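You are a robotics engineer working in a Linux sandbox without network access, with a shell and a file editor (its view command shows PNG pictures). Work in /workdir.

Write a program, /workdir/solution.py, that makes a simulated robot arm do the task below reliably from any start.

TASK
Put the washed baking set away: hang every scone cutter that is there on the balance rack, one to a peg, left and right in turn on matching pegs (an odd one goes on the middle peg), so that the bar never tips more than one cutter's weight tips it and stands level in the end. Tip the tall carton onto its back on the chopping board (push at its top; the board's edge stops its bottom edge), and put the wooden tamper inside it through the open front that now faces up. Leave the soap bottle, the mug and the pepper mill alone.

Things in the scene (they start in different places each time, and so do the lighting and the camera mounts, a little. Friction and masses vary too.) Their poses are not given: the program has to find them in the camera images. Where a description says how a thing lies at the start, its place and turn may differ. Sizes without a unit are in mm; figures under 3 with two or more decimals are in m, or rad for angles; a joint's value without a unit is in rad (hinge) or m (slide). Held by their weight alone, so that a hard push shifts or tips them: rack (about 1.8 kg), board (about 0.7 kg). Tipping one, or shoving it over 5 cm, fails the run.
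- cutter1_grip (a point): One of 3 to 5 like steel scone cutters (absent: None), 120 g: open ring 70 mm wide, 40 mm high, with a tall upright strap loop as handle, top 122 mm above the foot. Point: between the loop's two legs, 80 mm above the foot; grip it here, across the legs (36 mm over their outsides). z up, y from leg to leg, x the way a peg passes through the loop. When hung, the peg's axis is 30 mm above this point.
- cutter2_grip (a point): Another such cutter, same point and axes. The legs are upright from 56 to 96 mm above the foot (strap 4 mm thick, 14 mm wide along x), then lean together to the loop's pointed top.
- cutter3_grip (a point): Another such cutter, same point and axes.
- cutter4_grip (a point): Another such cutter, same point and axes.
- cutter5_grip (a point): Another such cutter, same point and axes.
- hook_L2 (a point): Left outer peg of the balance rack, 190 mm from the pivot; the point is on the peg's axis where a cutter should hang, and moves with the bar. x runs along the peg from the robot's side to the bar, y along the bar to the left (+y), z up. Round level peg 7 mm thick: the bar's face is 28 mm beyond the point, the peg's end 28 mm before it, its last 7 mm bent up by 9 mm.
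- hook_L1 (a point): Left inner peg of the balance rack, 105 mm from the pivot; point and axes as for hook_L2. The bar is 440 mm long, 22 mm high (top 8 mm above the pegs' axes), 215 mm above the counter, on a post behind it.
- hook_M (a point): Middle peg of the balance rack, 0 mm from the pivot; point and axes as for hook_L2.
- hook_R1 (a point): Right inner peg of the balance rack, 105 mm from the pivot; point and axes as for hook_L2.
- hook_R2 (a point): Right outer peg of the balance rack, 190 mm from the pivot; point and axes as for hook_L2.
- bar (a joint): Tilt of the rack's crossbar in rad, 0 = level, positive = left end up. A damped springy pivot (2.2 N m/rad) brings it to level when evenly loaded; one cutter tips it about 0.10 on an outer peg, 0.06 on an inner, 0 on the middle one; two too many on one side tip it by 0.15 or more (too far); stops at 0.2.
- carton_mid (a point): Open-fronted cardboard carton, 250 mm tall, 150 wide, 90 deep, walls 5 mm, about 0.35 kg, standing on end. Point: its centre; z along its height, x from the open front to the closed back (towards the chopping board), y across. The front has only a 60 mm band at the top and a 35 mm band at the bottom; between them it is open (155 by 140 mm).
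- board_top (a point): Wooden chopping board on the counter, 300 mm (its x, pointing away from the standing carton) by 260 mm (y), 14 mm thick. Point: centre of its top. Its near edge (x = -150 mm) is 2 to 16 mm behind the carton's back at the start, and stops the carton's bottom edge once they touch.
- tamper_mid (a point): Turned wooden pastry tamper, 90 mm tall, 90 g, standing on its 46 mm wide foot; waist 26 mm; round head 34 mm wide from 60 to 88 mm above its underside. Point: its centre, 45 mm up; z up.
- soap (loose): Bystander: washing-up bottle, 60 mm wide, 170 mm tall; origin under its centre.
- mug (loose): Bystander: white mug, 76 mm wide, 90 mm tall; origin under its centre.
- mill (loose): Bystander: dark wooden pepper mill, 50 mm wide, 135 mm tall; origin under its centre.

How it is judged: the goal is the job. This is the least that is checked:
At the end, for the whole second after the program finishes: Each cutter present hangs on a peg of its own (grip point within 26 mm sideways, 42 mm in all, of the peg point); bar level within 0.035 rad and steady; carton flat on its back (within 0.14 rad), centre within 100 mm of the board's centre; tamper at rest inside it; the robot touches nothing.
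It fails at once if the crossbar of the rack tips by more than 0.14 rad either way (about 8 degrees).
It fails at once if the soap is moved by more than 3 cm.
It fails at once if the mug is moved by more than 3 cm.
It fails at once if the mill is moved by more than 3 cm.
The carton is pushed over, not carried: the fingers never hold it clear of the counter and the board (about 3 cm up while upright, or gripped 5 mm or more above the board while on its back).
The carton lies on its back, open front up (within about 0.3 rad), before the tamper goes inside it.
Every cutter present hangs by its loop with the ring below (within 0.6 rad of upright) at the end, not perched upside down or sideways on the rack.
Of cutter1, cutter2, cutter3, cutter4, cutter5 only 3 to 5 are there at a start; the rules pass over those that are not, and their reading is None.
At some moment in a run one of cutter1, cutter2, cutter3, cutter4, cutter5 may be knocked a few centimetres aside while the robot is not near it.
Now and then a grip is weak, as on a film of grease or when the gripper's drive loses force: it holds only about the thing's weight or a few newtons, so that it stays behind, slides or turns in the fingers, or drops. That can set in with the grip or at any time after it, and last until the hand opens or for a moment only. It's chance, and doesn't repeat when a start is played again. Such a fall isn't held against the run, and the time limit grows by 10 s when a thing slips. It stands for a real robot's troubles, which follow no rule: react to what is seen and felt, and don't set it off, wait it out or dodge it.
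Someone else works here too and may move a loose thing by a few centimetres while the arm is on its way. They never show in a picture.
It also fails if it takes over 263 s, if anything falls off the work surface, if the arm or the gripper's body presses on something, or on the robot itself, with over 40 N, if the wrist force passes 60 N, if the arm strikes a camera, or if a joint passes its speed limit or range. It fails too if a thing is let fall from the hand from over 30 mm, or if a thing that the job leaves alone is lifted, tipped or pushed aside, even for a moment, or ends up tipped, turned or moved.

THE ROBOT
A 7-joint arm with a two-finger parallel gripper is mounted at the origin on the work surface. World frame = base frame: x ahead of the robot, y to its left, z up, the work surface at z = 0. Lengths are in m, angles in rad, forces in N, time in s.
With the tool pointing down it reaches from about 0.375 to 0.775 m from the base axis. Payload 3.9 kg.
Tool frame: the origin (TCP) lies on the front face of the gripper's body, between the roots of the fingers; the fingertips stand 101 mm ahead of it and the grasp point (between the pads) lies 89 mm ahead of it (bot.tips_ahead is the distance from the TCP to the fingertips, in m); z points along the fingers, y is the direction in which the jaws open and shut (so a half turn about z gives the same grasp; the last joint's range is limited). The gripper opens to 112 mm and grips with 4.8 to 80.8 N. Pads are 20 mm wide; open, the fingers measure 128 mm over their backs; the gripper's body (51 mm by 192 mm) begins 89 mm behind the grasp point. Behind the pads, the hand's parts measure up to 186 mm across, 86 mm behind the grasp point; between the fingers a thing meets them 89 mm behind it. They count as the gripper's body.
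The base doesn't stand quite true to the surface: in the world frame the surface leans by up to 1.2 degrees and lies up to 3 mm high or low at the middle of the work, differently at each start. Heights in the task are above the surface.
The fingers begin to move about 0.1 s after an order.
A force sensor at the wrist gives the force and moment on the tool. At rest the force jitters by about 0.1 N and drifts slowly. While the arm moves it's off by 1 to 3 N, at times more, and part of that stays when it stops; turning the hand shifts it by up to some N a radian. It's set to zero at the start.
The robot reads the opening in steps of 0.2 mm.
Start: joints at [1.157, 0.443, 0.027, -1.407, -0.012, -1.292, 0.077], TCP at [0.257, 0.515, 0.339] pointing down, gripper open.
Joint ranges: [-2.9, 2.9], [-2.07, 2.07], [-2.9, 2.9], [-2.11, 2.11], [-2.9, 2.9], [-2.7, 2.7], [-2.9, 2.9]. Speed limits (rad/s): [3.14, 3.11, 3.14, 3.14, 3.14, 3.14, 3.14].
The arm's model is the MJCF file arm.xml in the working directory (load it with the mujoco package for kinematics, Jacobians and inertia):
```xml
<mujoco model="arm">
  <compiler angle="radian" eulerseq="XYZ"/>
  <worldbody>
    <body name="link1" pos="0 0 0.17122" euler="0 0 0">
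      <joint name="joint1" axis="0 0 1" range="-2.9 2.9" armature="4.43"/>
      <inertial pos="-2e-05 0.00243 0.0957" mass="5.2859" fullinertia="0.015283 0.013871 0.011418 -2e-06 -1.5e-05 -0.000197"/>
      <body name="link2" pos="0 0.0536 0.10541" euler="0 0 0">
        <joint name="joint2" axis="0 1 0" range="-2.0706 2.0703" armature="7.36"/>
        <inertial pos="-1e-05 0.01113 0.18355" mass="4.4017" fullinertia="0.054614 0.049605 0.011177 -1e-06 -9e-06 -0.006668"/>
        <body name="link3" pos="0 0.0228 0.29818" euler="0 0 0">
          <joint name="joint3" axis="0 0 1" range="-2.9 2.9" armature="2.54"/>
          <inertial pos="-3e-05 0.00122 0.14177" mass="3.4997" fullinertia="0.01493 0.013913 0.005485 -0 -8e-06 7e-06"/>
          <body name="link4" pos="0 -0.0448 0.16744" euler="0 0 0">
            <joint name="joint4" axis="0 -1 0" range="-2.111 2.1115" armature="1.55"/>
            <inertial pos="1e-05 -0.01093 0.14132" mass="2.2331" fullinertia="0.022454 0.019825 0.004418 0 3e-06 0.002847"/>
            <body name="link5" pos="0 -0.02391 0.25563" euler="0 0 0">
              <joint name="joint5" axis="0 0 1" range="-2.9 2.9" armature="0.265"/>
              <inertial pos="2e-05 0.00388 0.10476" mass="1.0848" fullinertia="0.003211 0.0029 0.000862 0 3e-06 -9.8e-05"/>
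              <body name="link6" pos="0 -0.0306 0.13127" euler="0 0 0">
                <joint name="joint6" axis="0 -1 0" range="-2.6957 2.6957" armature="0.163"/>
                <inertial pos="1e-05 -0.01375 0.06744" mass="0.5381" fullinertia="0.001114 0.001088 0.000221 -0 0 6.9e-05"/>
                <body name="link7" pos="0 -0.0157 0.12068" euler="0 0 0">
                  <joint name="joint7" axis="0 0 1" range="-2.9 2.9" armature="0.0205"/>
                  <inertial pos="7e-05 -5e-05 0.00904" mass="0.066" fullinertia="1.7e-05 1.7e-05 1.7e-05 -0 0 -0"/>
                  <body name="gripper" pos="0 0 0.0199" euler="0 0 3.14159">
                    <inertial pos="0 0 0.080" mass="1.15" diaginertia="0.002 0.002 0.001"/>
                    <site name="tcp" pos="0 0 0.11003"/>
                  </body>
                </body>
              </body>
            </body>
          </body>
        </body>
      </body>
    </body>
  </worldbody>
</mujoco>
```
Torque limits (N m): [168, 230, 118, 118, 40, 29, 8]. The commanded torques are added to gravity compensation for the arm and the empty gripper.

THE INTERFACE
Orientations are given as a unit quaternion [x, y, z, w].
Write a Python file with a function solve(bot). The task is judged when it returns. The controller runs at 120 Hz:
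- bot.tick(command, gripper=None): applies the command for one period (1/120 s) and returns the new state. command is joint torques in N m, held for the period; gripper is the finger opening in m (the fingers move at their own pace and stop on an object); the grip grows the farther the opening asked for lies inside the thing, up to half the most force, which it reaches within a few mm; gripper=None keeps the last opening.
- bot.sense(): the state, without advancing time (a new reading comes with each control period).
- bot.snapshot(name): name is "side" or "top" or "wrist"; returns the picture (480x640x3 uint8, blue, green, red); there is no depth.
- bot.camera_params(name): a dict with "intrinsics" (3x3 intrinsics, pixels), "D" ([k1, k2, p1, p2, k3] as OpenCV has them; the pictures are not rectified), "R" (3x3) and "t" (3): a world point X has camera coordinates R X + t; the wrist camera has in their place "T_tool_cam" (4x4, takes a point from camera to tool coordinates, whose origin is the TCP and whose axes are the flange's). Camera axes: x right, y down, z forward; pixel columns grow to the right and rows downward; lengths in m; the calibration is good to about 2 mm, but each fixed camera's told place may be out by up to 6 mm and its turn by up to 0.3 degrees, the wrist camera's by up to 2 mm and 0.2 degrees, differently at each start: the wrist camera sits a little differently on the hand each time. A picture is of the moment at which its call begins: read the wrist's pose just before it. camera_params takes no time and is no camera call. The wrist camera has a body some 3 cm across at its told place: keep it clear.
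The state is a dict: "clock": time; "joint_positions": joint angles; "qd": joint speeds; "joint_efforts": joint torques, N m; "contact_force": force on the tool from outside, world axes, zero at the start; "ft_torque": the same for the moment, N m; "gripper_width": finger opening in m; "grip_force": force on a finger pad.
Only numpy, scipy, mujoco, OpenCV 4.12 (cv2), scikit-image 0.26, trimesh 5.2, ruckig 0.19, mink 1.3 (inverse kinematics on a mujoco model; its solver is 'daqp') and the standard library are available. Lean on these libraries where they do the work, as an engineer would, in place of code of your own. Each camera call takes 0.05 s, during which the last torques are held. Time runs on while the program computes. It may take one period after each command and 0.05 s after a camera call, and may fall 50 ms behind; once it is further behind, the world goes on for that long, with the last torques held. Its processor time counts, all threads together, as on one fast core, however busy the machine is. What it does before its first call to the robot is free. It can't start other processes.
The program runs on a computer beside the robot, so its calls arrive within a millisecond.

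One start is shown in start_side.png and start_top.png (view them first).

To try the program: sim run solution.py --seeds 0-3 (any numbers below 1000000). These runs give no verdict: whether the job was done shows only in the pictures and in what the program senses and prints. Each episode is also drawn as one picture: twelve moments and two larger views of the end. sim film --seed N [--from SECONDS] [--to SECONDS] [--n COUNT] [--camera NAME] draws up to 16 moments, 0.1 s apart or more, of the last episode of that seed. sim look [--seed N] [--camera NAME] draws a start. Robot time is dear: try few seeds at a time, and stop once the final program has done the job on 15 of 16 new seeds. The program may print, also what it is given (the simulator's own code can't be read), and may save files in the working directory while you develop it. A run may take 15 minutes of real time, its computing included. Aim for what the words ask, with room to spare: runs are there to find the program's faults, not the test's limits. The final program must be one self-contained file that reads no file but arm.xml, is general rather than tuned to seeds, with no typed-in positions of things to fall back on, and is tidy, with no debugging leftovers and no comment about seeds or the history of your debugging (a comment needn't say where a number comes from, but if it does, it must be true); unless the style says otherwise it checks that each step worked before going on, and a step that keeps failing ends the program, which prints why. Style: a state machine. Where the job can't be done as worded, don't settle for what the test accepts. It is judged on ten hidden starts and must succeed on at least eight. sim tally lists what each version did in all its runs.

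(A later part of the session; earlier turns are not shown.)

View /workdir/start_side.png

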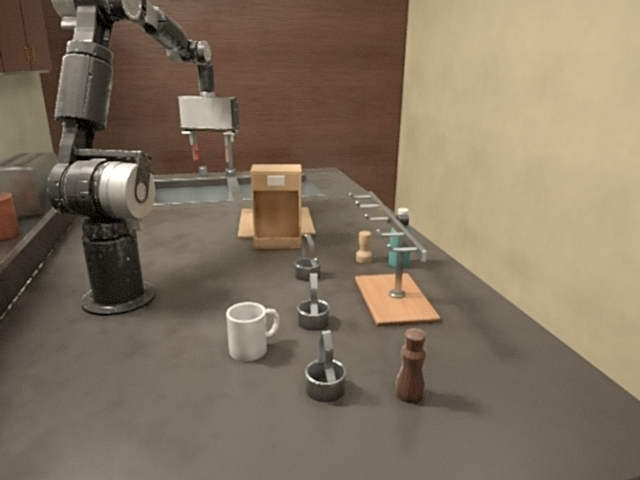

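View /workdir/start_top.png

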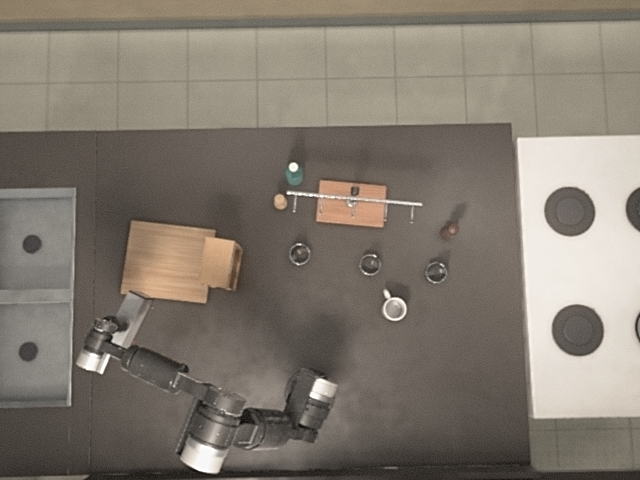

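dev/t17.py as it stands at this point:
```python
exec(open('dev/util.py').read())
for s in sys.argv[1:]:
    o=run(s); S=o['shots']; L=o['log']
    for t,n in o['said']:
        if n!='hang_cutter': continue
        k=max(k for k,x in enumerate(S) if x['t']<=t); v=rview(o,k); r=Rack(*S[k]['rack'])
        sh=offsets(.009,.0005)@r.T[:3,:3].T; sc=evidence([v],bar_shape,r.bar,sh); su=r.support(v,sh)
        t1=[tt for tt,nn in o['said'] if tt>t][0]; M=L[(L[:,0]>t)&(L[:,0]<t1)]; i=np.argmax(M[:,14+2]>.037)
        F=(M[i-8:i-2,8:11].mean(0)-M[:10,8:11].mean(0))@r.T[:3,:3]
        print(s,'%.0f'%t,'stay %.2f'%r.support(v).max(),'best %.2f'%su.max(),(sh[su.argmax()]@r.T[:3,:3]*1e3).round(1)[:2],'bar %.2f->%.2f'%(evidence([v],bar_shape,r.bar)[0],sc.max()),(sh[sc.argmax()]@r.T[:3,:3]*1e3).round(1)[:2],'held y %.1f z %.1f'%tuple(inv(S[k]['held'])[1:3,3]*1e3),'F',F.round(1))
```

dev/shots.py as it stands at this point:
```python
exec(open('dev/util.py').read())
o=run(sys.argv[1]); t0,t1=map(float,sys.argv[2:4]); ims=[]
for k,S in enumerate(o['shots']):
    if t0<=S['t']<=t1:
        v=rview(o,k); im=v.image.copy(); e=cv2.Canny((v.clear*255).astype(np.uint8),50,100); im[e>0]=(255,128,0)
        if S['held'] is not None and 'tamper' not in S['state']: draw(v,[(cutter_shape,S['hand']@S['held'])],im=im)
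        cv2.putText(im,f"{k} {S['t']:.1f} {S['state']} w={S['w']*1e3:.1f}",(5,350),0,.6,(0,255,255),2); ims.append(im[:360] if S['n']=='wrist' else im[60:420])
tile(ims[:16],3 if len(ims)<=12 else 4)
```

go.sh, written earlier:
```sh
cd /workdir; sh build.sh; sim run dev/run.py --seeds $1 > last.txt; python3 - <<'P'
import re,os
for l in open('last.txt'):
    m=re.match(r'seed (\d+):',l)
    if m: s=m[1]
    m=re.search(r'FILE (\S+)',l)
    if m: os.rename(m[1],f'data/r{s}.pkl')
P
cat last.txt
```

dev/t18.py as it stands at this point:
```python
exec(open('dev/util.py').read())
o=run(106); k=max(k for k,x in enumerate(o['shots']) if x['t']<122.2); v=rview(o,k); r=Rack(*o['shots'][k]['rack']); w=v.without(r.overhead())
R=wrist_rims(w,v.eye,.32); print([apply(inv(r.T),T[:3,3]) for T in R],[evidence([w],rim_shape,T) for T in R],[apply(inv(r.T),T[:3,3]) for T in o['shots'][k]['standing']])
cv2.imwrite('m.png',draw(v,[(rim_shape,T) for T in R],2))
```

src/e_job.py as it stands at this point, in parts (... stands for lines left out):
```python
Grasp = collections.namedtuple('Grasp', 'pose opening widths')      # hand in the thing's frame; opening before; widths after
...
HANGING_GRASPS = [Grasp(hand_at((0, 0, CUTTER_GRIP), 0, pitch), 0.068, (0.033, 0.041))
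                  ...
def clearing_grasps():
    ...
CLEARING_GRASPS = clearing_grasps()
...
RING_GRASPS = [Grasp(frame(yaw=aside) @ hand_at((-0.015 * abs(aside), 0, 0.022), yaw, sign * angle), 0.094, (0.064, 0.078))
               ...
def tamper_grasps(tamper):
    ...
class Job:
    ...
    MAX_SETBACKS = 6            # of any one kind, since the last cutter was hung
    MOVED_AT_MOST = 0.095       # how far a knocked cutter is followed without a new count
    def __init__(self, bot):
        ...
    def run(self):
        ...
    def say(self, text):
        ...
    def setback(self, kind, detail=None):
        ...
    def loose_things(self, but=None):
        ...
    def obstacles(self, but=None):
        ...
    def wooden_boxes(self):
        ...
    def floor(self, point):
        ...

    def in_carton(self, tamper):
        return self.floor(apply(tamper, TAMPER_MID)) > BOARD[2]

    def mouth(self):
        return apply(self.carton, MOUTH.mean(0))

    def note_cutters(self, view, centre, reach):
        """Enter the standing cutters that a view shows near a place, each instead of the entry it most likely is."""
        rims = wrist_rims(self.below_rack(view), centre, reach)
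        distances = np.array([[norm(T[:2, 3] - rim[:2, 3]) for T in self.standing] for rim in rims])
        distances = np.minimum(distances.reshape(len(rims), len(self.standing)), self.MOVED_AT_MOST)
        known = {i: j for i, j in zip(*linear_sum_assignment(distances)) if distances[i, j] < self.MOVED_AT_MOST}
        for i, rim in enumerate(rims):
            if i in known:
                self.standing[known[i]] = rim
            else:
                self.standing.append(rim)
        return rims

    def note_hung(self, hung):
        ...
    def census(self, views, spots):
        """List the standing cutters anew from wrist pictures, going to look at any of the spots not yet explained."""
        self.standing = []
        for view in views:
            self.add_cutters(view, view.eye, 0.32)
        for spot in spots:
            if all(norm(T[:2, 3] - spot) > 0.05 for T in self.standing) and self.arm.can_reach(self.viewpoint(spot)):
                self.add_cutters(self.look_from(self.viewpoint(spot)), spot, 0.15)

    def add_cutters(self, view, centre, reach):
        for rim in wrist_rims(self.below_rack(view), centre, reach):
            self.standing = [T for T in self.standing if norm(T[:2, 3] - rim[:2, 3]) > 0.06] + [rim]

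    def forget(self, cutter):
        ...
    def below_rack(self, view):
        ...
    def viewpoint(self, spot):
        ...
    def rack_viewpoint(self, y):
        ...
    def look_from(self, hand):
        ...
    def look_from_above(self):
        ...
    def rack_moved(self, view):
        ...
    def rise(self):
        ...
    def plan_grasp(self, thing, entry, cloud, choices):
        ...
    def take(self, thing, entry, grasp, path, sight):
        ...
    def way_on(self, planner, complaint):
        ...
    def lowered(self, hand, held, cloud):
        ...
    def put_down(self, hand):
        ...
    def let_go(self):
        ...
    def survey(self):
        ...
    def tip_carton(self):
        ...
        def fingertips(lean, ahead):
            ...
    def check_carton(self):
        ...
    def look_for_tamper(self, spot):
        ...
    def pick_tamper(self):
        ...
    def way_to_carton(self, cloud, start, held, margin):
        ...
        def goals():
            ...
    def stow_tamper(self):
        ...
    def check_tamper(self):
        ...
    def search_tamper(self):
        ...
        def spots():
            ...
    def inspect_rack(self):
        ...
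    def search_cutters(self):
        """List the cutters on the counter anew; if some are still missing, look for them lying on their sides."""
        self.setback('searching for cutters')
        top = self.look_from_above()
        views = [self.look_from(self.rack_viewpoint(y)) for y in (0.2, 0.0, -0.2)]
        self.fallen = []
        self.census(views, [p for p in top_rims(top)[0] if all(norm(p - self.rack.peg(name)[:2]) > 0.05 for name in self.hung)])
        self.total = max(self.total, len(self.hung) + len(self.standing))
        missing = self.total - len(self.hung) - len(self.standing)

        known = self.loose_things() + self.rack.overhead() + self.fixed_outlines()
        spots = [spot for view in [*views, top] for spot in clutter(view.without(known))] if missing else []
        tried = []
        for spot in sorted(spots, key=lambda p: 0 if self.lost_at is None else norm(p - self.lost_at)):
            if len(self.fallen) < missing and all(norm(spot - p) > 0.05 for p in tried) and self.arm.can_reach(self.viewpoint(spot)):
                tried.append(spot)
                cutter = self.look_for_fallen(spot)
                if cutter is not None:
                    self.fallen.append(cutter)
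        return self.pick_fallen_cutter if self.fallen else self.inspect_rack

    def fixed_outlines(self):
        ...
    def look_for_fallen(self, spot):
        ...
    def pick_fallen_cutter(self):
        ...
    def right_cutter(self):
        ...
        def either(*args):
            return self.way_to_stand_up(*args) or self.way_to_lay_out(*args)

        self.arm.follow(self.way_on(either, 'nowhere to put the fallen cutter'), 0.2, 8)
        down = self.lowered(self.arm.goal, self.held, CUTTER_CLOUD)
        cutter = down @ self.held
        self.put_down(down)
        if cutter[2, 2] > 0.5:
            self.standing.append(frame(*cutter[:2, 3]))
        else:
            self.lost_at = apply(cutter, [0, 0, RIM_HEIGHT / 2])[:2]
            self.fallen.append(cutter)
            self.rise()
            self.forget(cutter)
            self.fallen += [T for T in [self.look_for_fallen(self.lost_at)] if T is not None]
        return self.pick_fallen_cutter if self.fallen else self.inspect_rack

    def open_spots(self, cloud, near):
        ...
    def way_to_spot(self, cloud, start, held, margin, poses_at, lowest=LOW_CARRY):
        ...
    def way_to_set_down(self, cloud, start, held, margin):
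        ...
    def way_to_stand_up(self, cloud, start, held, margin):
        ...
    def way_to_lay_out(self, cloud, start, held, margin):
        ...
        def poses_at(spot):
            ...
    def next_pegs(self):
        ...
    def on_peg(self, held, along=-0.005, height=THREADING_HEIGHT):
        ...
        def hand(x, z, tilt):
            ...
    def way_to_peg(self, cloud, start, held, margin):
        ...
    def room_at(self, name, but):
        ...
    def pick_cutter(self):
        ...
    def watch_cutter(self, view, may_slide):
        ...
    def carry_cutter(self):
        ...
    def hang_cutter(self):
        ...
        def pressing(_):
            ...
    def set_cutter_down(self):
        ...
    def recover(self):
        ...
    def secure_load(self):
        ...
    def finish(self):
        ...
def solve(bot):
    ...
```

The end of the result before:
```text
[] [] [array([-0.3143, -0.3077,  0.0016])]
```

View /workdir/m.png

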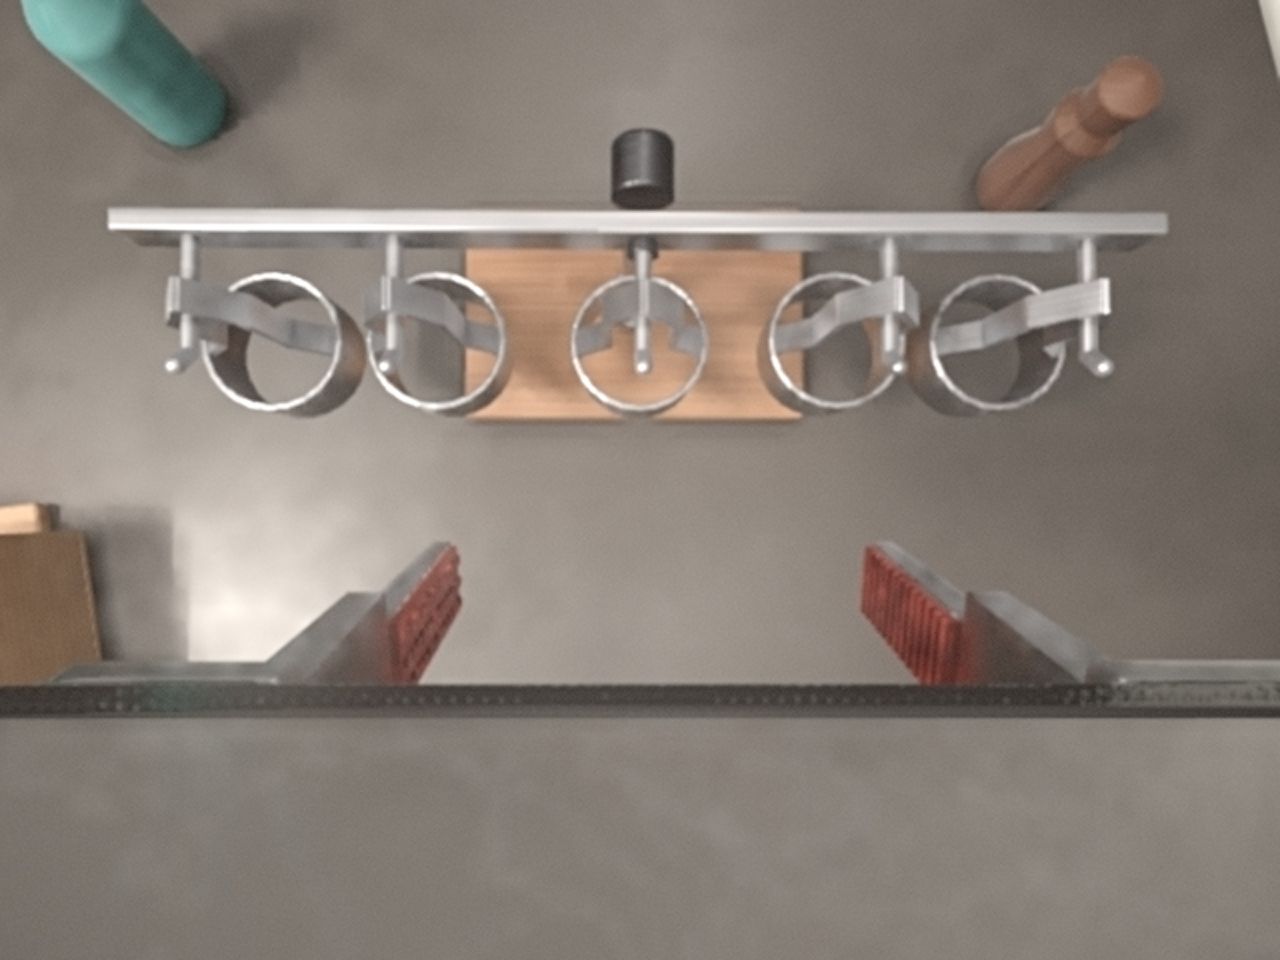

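```bash
cd /workdir && cat > dev/t18.py <<'P'
exec(open('dev/util.py').read())
ims=[]
for s in sys.argv[1:]:
  o=run(s); E=[]
  for k,S in enumerate(o['shots']):
    if S['n']!='wrist' or S['hand'][2,3]<.28 or k<5 or S['held'] is not None: continue
    v=rview(o,k); r=Rack(*S['rack']); w=v.without(r.overhead())
    for T in wrist_rims(w,v.eye,.32):
        e=evidence([w],rim_shape,T)[0]; C=locate_cutter(w,T,heading(r.T)); c=evidence([w],cutter_shape,C)[0]; st=evidence([w],strap_shape,C)[0]
        E.append((e,c,st,w.sees(apply(T,rim_shape(0)[1][:,0])).mean(),T[2,3]*1e3,k))
        if c<.42 or e<.56 or abs(T[2,3])>.008:
            im=crop(v,[(rim_shape,T)],apply(T,[0,0,.04]),60,2); cv2.putText(im,'%s/%d e%.2f c%.2f s%.2f z%.0f'%(s,k,e,c,st,T[2,3]*1e3),(2,14),0,.45,(0,255,255)); ims.append(im)
  print(s,len(E),np.percentile(E,[0,5,50],axis=0).round(2).tolist())
tile(ims[:48],8)
P
python3 dev/t18.py 106 121 115 117 112 113 130 111
```

View /workdir/m.png

```text
106 36 [[0.58, 0.39, 0.09, 0.45, -7.44, 6.0], [0.63, 0.5, 0.12, 0.47, -5.66, 9.0], [0.75, 0.56, 0.35, 1.0, -3.94, 21.0]]
121 16 [[0.68, 0.53, 0.19, 0.6, -2.02, 11.0], [0.68, 0.56, 0.26, 0.62, -1.42, 11.0], [0.8, 0.62, 0.5, 1.0, 0.42, 22.0]]
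115 36 [[0.62, 0.37, 0.02, 0.4, -1.07, 14.0], [0.67, 0.52, 0.2, 0.48, -0.58, 14.0], [0.77, 0.61, 0.45, 1.0, 0.13, 27.0]]
117 46 [[0.63, 0.44, 0.1, 0.38, -0.45, 5.0], [0.66, 0.55, 0.32, 0.47, 0.92, 12.0], [0.76, 0.63, 0.48, 1.0, 2.61, 26.0]]
112 23 [[0.66, 0.53, 0.33, 0.72, 0.72, 6.0], [0.66, 0.53, 0.36, 0.72, 0.9, 6.5], [0.77, 0.59, 0.44, 1.0, 1.5, 20.0]]
113 22 [[0.62, 0.55, 0.19, 0.6, -1.64, 11.0], [0.64, 0.55, 0.23, 0.62, -1.26, 11.0], [0.78, 0.6, 0.44, 1.0, 0.2, 18.0]]
130 26 [[0.59, 0.59, 0.43, 0.35, -2.7, 11.0], [0.68, 0.61, 0.44, 0.45, -2.46, 11.0], [0.8, 0.66, 0.52, 1.0, -0.84, 17.0]]
111 25 [[0.63, 0.42, 0.09, 0.4, 0.65, 6.0], [0.67, 0.51, 0.37, 0.51, 0.95, 11.0], [0.82, 0.63, 0.46, 1.0, 4.2, 24.0]]
```

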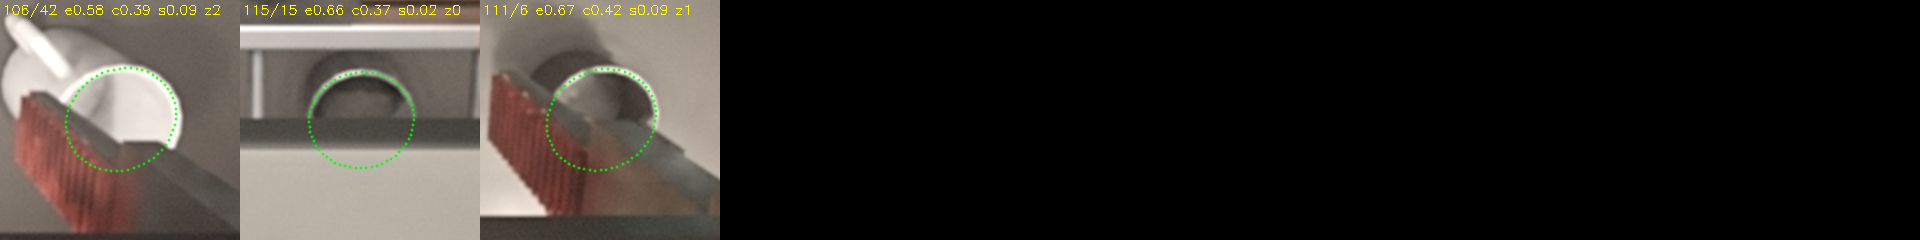

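```bash
cd /workdir && python3 - <<'P'
def sub(f,a,b,n=1):
    s=open(f).read(); assert s.count(a)==n,(f,a,s.count(a)); open(f,'w').write(s.replace(a,b))
f='src/e_job.py'
sub(f,"wrist_rims(self.below_rack(view), centre, reach)","self.rims(view, centre, reach)",2)
sub(f,'''    def note_cutters(self''','''    def rims(self, view, centre, reach):
        return wrist_rims(self.below_rack(view).without(self.bystanders), centre, reach)

    def note_cutters(self''')
sub(f,'''        """List the standing cutters anew from wrist pictures, going to look at any of the spots not yet explained."""
        self.standing = []
        for view in views:
            self.add_cutters(view, view.eye, 0.32)
        for spot in spots:
''','''        """List the standing cutters anew, going to look wherever wrist views and the top picture's spots disagree."""
        self.standing = []
        for view in views:
            self.add_cutters(view, view.eye, 0.32)
        seen = [T[:2, 3] for T in self.standing]
        self.standing = [T for T in self.standing if any(norm(T[:2, 3] - spot) < 0.03 for spot in spots)]
        for spot in seen + spots:
''')
sub(f,'''        return self.pick_fallen_cutter if self.fallen else self.inspect_rack

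    def fixed_outlines''','''        if missing and not self.fallen and self.lost_at is None and self.setbacks['searching for cutters'] > 1:
            self.say('  nothing has been dropped, so the first count was too high')
            self.total -= missing
        return self.pick_fallen_cutter if self.fallen else self.inspect_rack

    def fixed_outlines''')
P
sh go.sh 106,132,114,135; python3 dev/t17.py 106 132 114 135
```

```text
seed 106: ran (124.37 s, 5.68 s of it while the program computed)
  peaks (forces smoothed over 0.04 s; joint_speed as a share of its limit): {'wrist_N': 10.48, 'joint_speed': 0.58}; upsets: ['cutter2 knocked at 42.2 s']
  printed:
       0.0 s  survey
       7.4 s    5 cutters
       7.4 s  tip_carton
      14.6 s  check_carton
      15.9 s    carton on its back, 66 mm from the middle of the board
      15.9 s  pick_tamper
      21.6 s  stow_tamper
      27.2 s  check_tamper
      28.9 s  inspect_rack
      30.6 s    bar at +0.001 rad; hung: []; standing: 5
      30.6 s  pick_cutter
      37.5 s  set_cutter_down
      41.2 s  pick_cutter
      47.5 s  carry_cutter
      52.5 s  hang_cutter
      56.1 s  inspect_rack
      57.7 s    bar at -0.055 rad; hung: ['L1']; standing: 4
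      57.7 s  pick_cutter
      63.9 s  set_cutter_down
      67.6 s  pick_cutter
      73.4 s  carry_cutter
      75.9 s  hang_cutter
      79.9 s  inspect_rack
      81.4 s    bar at +0.005 rad; hung: ['L1', 'R1']; standing: 3
      81.4 s  pick_cutter
      86.3 s  carry_cutter
      88.8 s  hang_cutter
      93.2 s  inspect_rack
      95.0 s    bar at -0.093 rad; hung: ['L1', 'L2', 'R1']; standing: 2
      95.0 s  pick_cutter
      99.5 s  carry_cutter
     102.9 s  hang_cutter
     107.4 s  inspect_rack
     109.1 s    bar at +0.014 rad; hung: ['L1', 'L2', 'R1', 'R2']; standing: 1
     109.1 s  pick_cutter
     113.8 s  carry_cutter
     116.6 s  hang_cutter
     120.2 s  inspect_rack
     121.7 s    bar at +0.013 rad; hung: ['L1', 'L2', 'M', 'R1', 'R2']; standing: 0
     121.7 s  finish
     123.0 s  done: 5 cutters hung, bar at +0.012 rad, tamper in the carton
    FILE data/r_17195.pkl
seed 132: ran (92.39 s, 22.66 s of it while the program computed)
  peaks (forces smoothed over 0.04 s; joint_speed as a share of its limit): {'wrist_N': 1.82, 'joint_speed': 0.45}
  printed:
       0.0 s  survey
       7.3 s    4 cutters
       7.3 s  tip_carton
      14.3 s  check_carton
      15.6 s    carton on its back, 61 mm from the middle of the board
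      15.6 s  pick_tamper
      17.8 s  search_tamper
      17.8 s    searching for the tamper
      31.9 s  search_tamper
      31.9 s    searching for the tamper
      46.6 s  search_tamper
      46.6 s    searching for the tamper
      61.1 s  search_tamper
      61.1 s    searching for the tamper
      75.5 s  search_tamper
      75.5 s    searching for the tamper
      90.3 s  search_tamper
      90.3 s    searching for the tamper
      90.3 s  giving up: searching for the tamper, 6 times
    FILE data/r_15496.pkl
seed 114: ran (131.05 s, 5.92 s of it while the program computed)
  peaks (forces smoothed over 0.04 s; joint_speed as a share of its limit): {'wrist_N': 10.23, 'joint_speed': 0.58}; upsets: ['cutter1 knocked at 8.4 s']
  printed:
       0.0 s  survey
       7.1 s    4 cutters
       7.1 s  tip_carton
      14.1 s  check_carton
      15.4 s    carton on its back, 65 mm from the middle of the board
      15.4 s  pick_tamper
      20.6 s  stow_tamper
      21.4 s    slip in stow_tamper (the grip went weak)
      21.4 s  recover
      21.4 s  secure_load
      24.9 s  pick_tamper
      29.9 s  stow_tamper
      35.7 s  check_tamper
      37.4 s  inspect_rack
      39.4 s    bar at +0.000 rad; hung: []; standing: 4
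      39.4 s  pick_cutter
      45.6 s  set_cutter_down
      49.2 s  pick_cutter
      55.4 s  carry_cutter
      55.6 s    slip in carry_cutter (the grip went weak)
      55.6 s  recover
      55.6 s  secure_load
      57.4 s  pick_cutter
      63.0 s  carry_cutter
      66.7 s  hang_cutter
      70.5 s  inspect_rack
      72.0 s    bar at -0.056 rad; hung: ['L1']; standing: 3
      72.0 s  pick_cutter
      78.3 s  set_cutter_down
      82.1 s  pick_cutter
      88.6 s  carry_cutter
      93.0 s  hang_cutter
      96.8 s  inspect_rack
      98.3 s    bar at +0.002 rad; hung: ['L1', 'R1']; standing: 2
      98.3 s  pick_cutter
     104.0 s  carry_cutter
     108.7 s  hang_cutter
     112.9 s  inspect_rack
     114.6 s    bar at -0.104 rad; hung: ['L1', 'L2', 'R1']; standing: 1
     114.6 s  pick_cutter
     119.6 s  carry_cutter
     122.4 s  hang_cutter
     126.7 s  inspect_rack
     128.3 s    bar at -0.010 rad; hung: ['L1', 'L2', 'R1', 'R2']; standing: 0
     128.3 s  finish
     129.7 s  done: 4 cutters hung, bar at -0.010 rad, tamper in the carton
    FILE data/r_48397.pkl
seed 135: ran (111.99 s, 5.75 s of it while the program computed)
  peaks (forces smoothed over 0.04 s; joint_speed as a share of its limit): {'wrist_N': 9.77, 'joint_speed': 0.52}; upsets: ['cutter3 knocked at 39.2 s']
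  printed:
       0.0 s  survey
       9.2 s    4 cutters
       9.2 s  tip_carton
      15.6 s  check_carton
      16.9 s    carton on its back, 57 mm from the middle of the board
      16.9 s  pick_tamper
      22.3 s  stow_tamper
      27.9 s  check_tamper
      29.5 s  inspect_rack
      31.3 s    bar at +0.000 rad; hung: []; standing: 4
      31.3 s  pick_cutter
      37.2 s  set_cutter_down
      41.3 s  pick_cutter
      47.6 s  carry_cutter
      52.4 s  hang_cutter
      56.3 s  inspect_rack
      57.8 s    bar at -0.054 rad; hung: ['L1']; standing: 3
      57.8 s  pick_cutter
      62.7 s  carry_cutter
      66.1 s  hang_cutter
      69.9 s  inspect_rack
      71.4 s    bar at +0.004 rad; hung: ['L1', 'R1']; standing: 2
      71.4 s  pick_cutter
      76.9 s  carry_cutter
      81.5 s  hang_cutter
      85.8 s  inspect_rack
      87.5 s    bar at -0.099 rad; hung: ['L1', 'L2', 'R1']; standing: 1
      87.5 s  pick_cutter
      92.7 s  carry_cutter
      93.0 s    slip in carry_cutter (the grip went weak)
      93.0 s  recover
      93.0 s  secure_load
      94.8 s  pick_cutter
     100.2 s  carry_cutter
     103.4 s  hang_cutter
     107.6 s  inspect_rack
     109.3 s    bar at +0.007 rad; hung: ['L1', 'L2', 'R1', 'R2']; standing: 0
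     109.3 s  finish
     110.6 s  done: 4 cutters hung, bar at +0.007 rad, tamper in the carton
    FILE data/r_42688.pkl
seed 106 drawn, picture: /workdir/pics/film_34_106.png
seed 114 drawn, picture: /workdir/pics/film_34_114.png
seed 132 drawn, picture: /workdir/pics/film_34_132.png
seed 135 drawn, picture: /workdir/pics/film_34_135.png
4 run
106 52 stay 1.46 best 1.48 [-0.5 -1. ] bar 0.63->0.69 [-0.5 -1. ] held y 0.7 z 80.4 F [0.3 1.3 1. ]
106 76 stay 1.41 best 1.42 [0.5 0.5] bar 0.68->0.70 [0.5 0.5] held y 0.9 z 82.9 F [0.2 2.7 1.7]
106 89 stay 1.07 best 1.08 [-0.5 -0.5] bar 0.40->0.47 [-1.  -0.5] held y 0.9 z 82.5 F [0.2 0.8 1. ]
106 103 stay 1.18 best 1.20 [0.5 0.5] bar 0.55->0.59 [0.5 0.5] held y 0.9 z 82.8 F [ 0.3 -0.4  1.6]
106 117 stay 1.14 best 1.17 [-0.5  0.5] bar 0.56->0.61 [-0.5 -0. ] held y 0.5 z 78.4 F [0.4 3.3 2.5]
114 67 stay 1.44 best 1.46 [-1.  -0.5] bar 0.63->0.72 [-1.  -0.5] held y 0.6 z 77.4 F [0.5 2.2 0.9]
114 93 stay 1.40 best 1.42 [0.5 0.5] bar 0.70->0.74 [0.5 0.5] held y 0.5 z 79.4 F [0.2 1.2 1.2]
114 109 stay 1.12 best 1.14 [0.5 0. ] bar 0.49->0.49 [0. 0.] held y 0.7 z 77.3 F [ 0.3 -1.1  1.1]
114 122 stay 1.27 best 1.27 [0. 0.] bar 0.59->0.60 [0.5 0. ] held y 0.5 z 78.9 F [ 0.4 -2.2  1.5]
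135 52 stay 1.49 best 1.49 [-0.5 -0.5] bar 0.67->0.73 [-0.5 -0.5] held y -0.1 z 80.7 F [-0.2  1.8  1.1]
135 66 stay 1.38 best 1.41 [-0.5  0.5] bar 0.70->0.72 [-0.5  0.5] held y -0.1 z 80.8 F [ 0.8 -1.9  1.5]
135 81 stay 1.15 best 1.15 [0. 0.] bar 0.47->0.47 [0. 0.] held y 0.1 z 79.5 F [ 0.5 -1.8  1.4]
135 103 stay 1.26 best 1.26 [-0.  -0.5] bar 0.59->0.60 [-0.  -0.5] held y 0.3 z 80.2 F [ 0.5 -1.   1.5]
```

```bash
cd /workdir && python3 dev/shots.py 132 14 32
```

View /workdir/m.png

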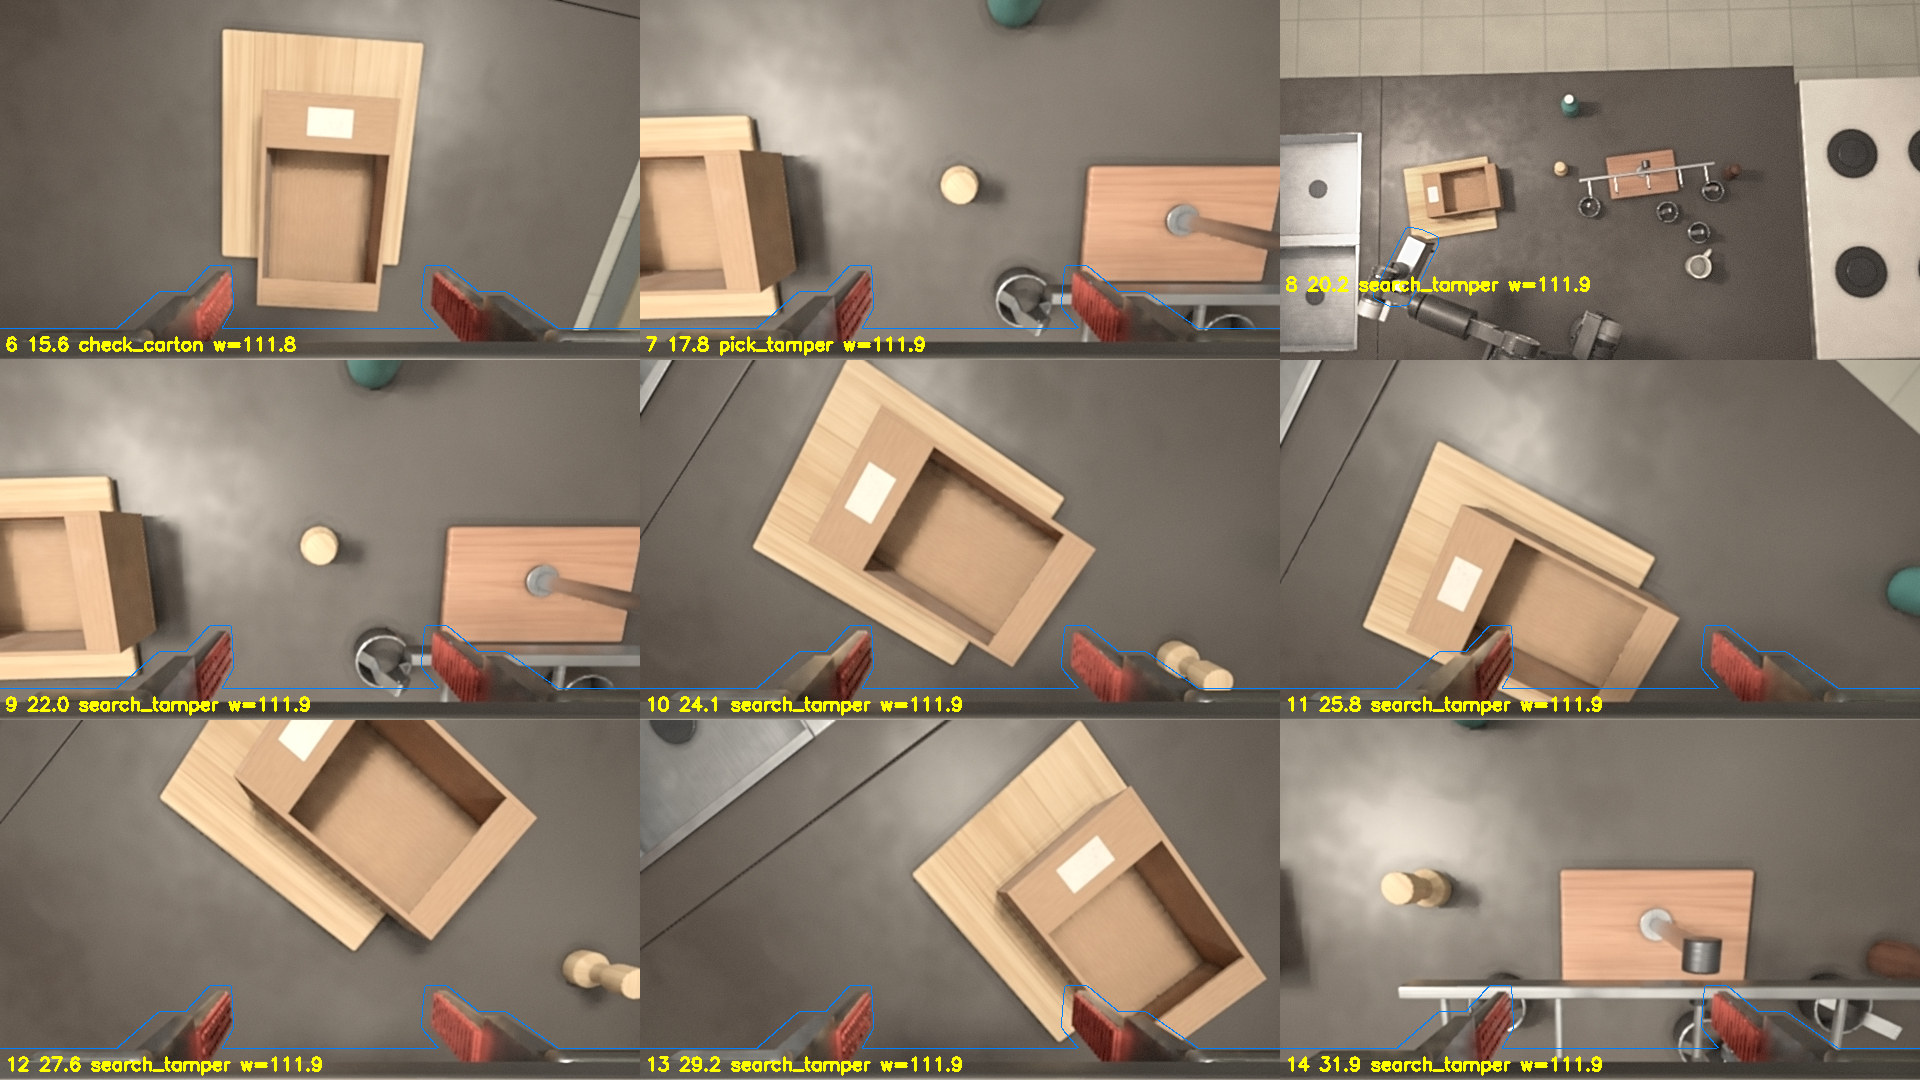

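```bash
cd /workdir && cat > dev/t19.py <<'P'
exec(open('dev/util.py').read())
ims=[]
for s in sys.argv[1:]:
  o=run(s)
  for k,S in enumerate(o['shots']):
    if S['state'] in('pick_tamper','check_tamper') and S['hand'][2,3]>.285 and S['w']>.1:
        v=rview(o,k); r=Rack(*S['rack']); w=v.without(r.overhead()); wood=woodiness(w)
        z=.019 if S['state']=='check_tamper' else 0
        spot=apply(S['carton'],MOUTH.mean(0)) if z else S['tamper'][:3,3]
        T=relocate(w,tamper_shape,frame(*spot[:2],z),.07)[0]; T,su=relocate(w,tamper_shape,at_height(T,z),.008)
        axis = apply(T, np.linspace([0, 0, 0.01], [0, 0, 0.085], 12)); px=w.project(axis)[None]
        L=w.sample(w.lab,px)[0].mean(0)
        l,a,b=cv2.split(cv2.GaussianBlur(w.lab,(0,0),.8)); ch=np.hypot(a,b)/(l+16)*(a>0)*(b>0); cn=np.percentile(w.plan(ch,COARSE,0)[w.plan(w.clear,COARSE,0)>.99],35)
        print(s,k,S['state'],'su %.2f wood %.2f'%(su,w.sample(wood,px).mean()),L.round(1),'chroma %.3f counter %.3f'%(np.hypot(*L[1:])/(L[0]+16),cn))
        ims.append(crop(v,[(tamper_shape,T)],apply(T,TAMPER_MID),35,4))
tile(ims,8)
P
python3 dev/t19.py 132 106 114 135 121 115 117 112 113 130 111
```

View /workdir/m.png

```text
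132 7 pick_tamper su 0.78 wood 0.00 [95.3 -2.5 23.4] chroma 0.211 counter 0.105
106 7 pick_tamper su 0.75 wood 0.84 [93.9  0.3 20.5] chroma 0.186 counter 0.083
106 11 check_tamper su 0.61 wood 1.00 [87.2  8.9 23. ] chroma 0.239 counter 0.092
114 7 pick_tamper su 0.78 wood 0.57 [93.4  0.2 23.1] chroma 0.211 counter 0.102
114 10 pick_tamper su 0.78 wood 0.33 [93.5 -0.  23.1] chroma 0.211 counter 0.102
114 14 check_tamper su 0.66 wood 1.00 [91.6  2.9 23.3] chroma 0.218 counter 0.110
135 8 pick_tamper su 0.77 wood 1.00 [84.   8.1 25.3] chroma 0.266 counter 0.102
135 12 check_tamper su 0.59 wood 1.00 [83.6  9.6 24.5] chroma 0.264 counter 0.109
121 6 pick_tamper su 0.73 wood 1.00 [89.   7.2 24.2] chroma 0.240 counter 0.113
121 10 check_tamper su 0.78 wood 1.00 [84.3  8.2 24.5] chroma 0.258 counter 0.120
115 6 pick_tamper su 0.72 wood 1.00 [87.9  5.6 24.4] chroma 0.241 counter 0.102
115 9 pick_tamper su 0.73 wood 1.00 [87.9  5.7 24.2] chroma 0.239 counter 0.102
115 13 check_tamper su 0.64 wood 1.00 [82.5  5.6 23.6] chroma 0.246 counter 0.105
117 7 pick_tamper su 0.77 wood 1.00 [85.3  6.7 22.7] chroma 0.234 counter 0.104
117 11 check_tamper su 0.73 wood 1.00 [85.7  7.  22.6] chroma 0.233 counter 0.104
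112 6 pick_tamper su 0.68 wood 1.00 [86.7 10.1 26.4] chroma 0.275 counter 0.110
112 10 check_tamper su 0.73 wood 1.00 [83.7 10.3 26.4] chroma 0.285 counter 0.118
113 6 pick_tamper su 0.80 wood 1.00 [87.1  5.5 24.3] chroma 0.242 counter 0.100
113 10 check_tamper su 0.59 wood 1.00 [75.9  5.2 22.3] chroma 0.249 counter 0.104
130 6 pick_tamper su 0.71 wood 1.00 [80.9  7.8 22.2] chroma 0.242 counter 0.086
130 10 check_tamper su 0.43 wood 1.00 [77.7  8.  22. ] chroma 0.250 counter 0.097
111 6 pick_tamper su 0.79 wood 1.00 [89.3  5.4 24.8] chroma 0.241 counter 0.107
111 10 check_tamper su 0.73 wood 1.00 [84.7  8.7 25. ] chroma 0.263 counter 0.118
```

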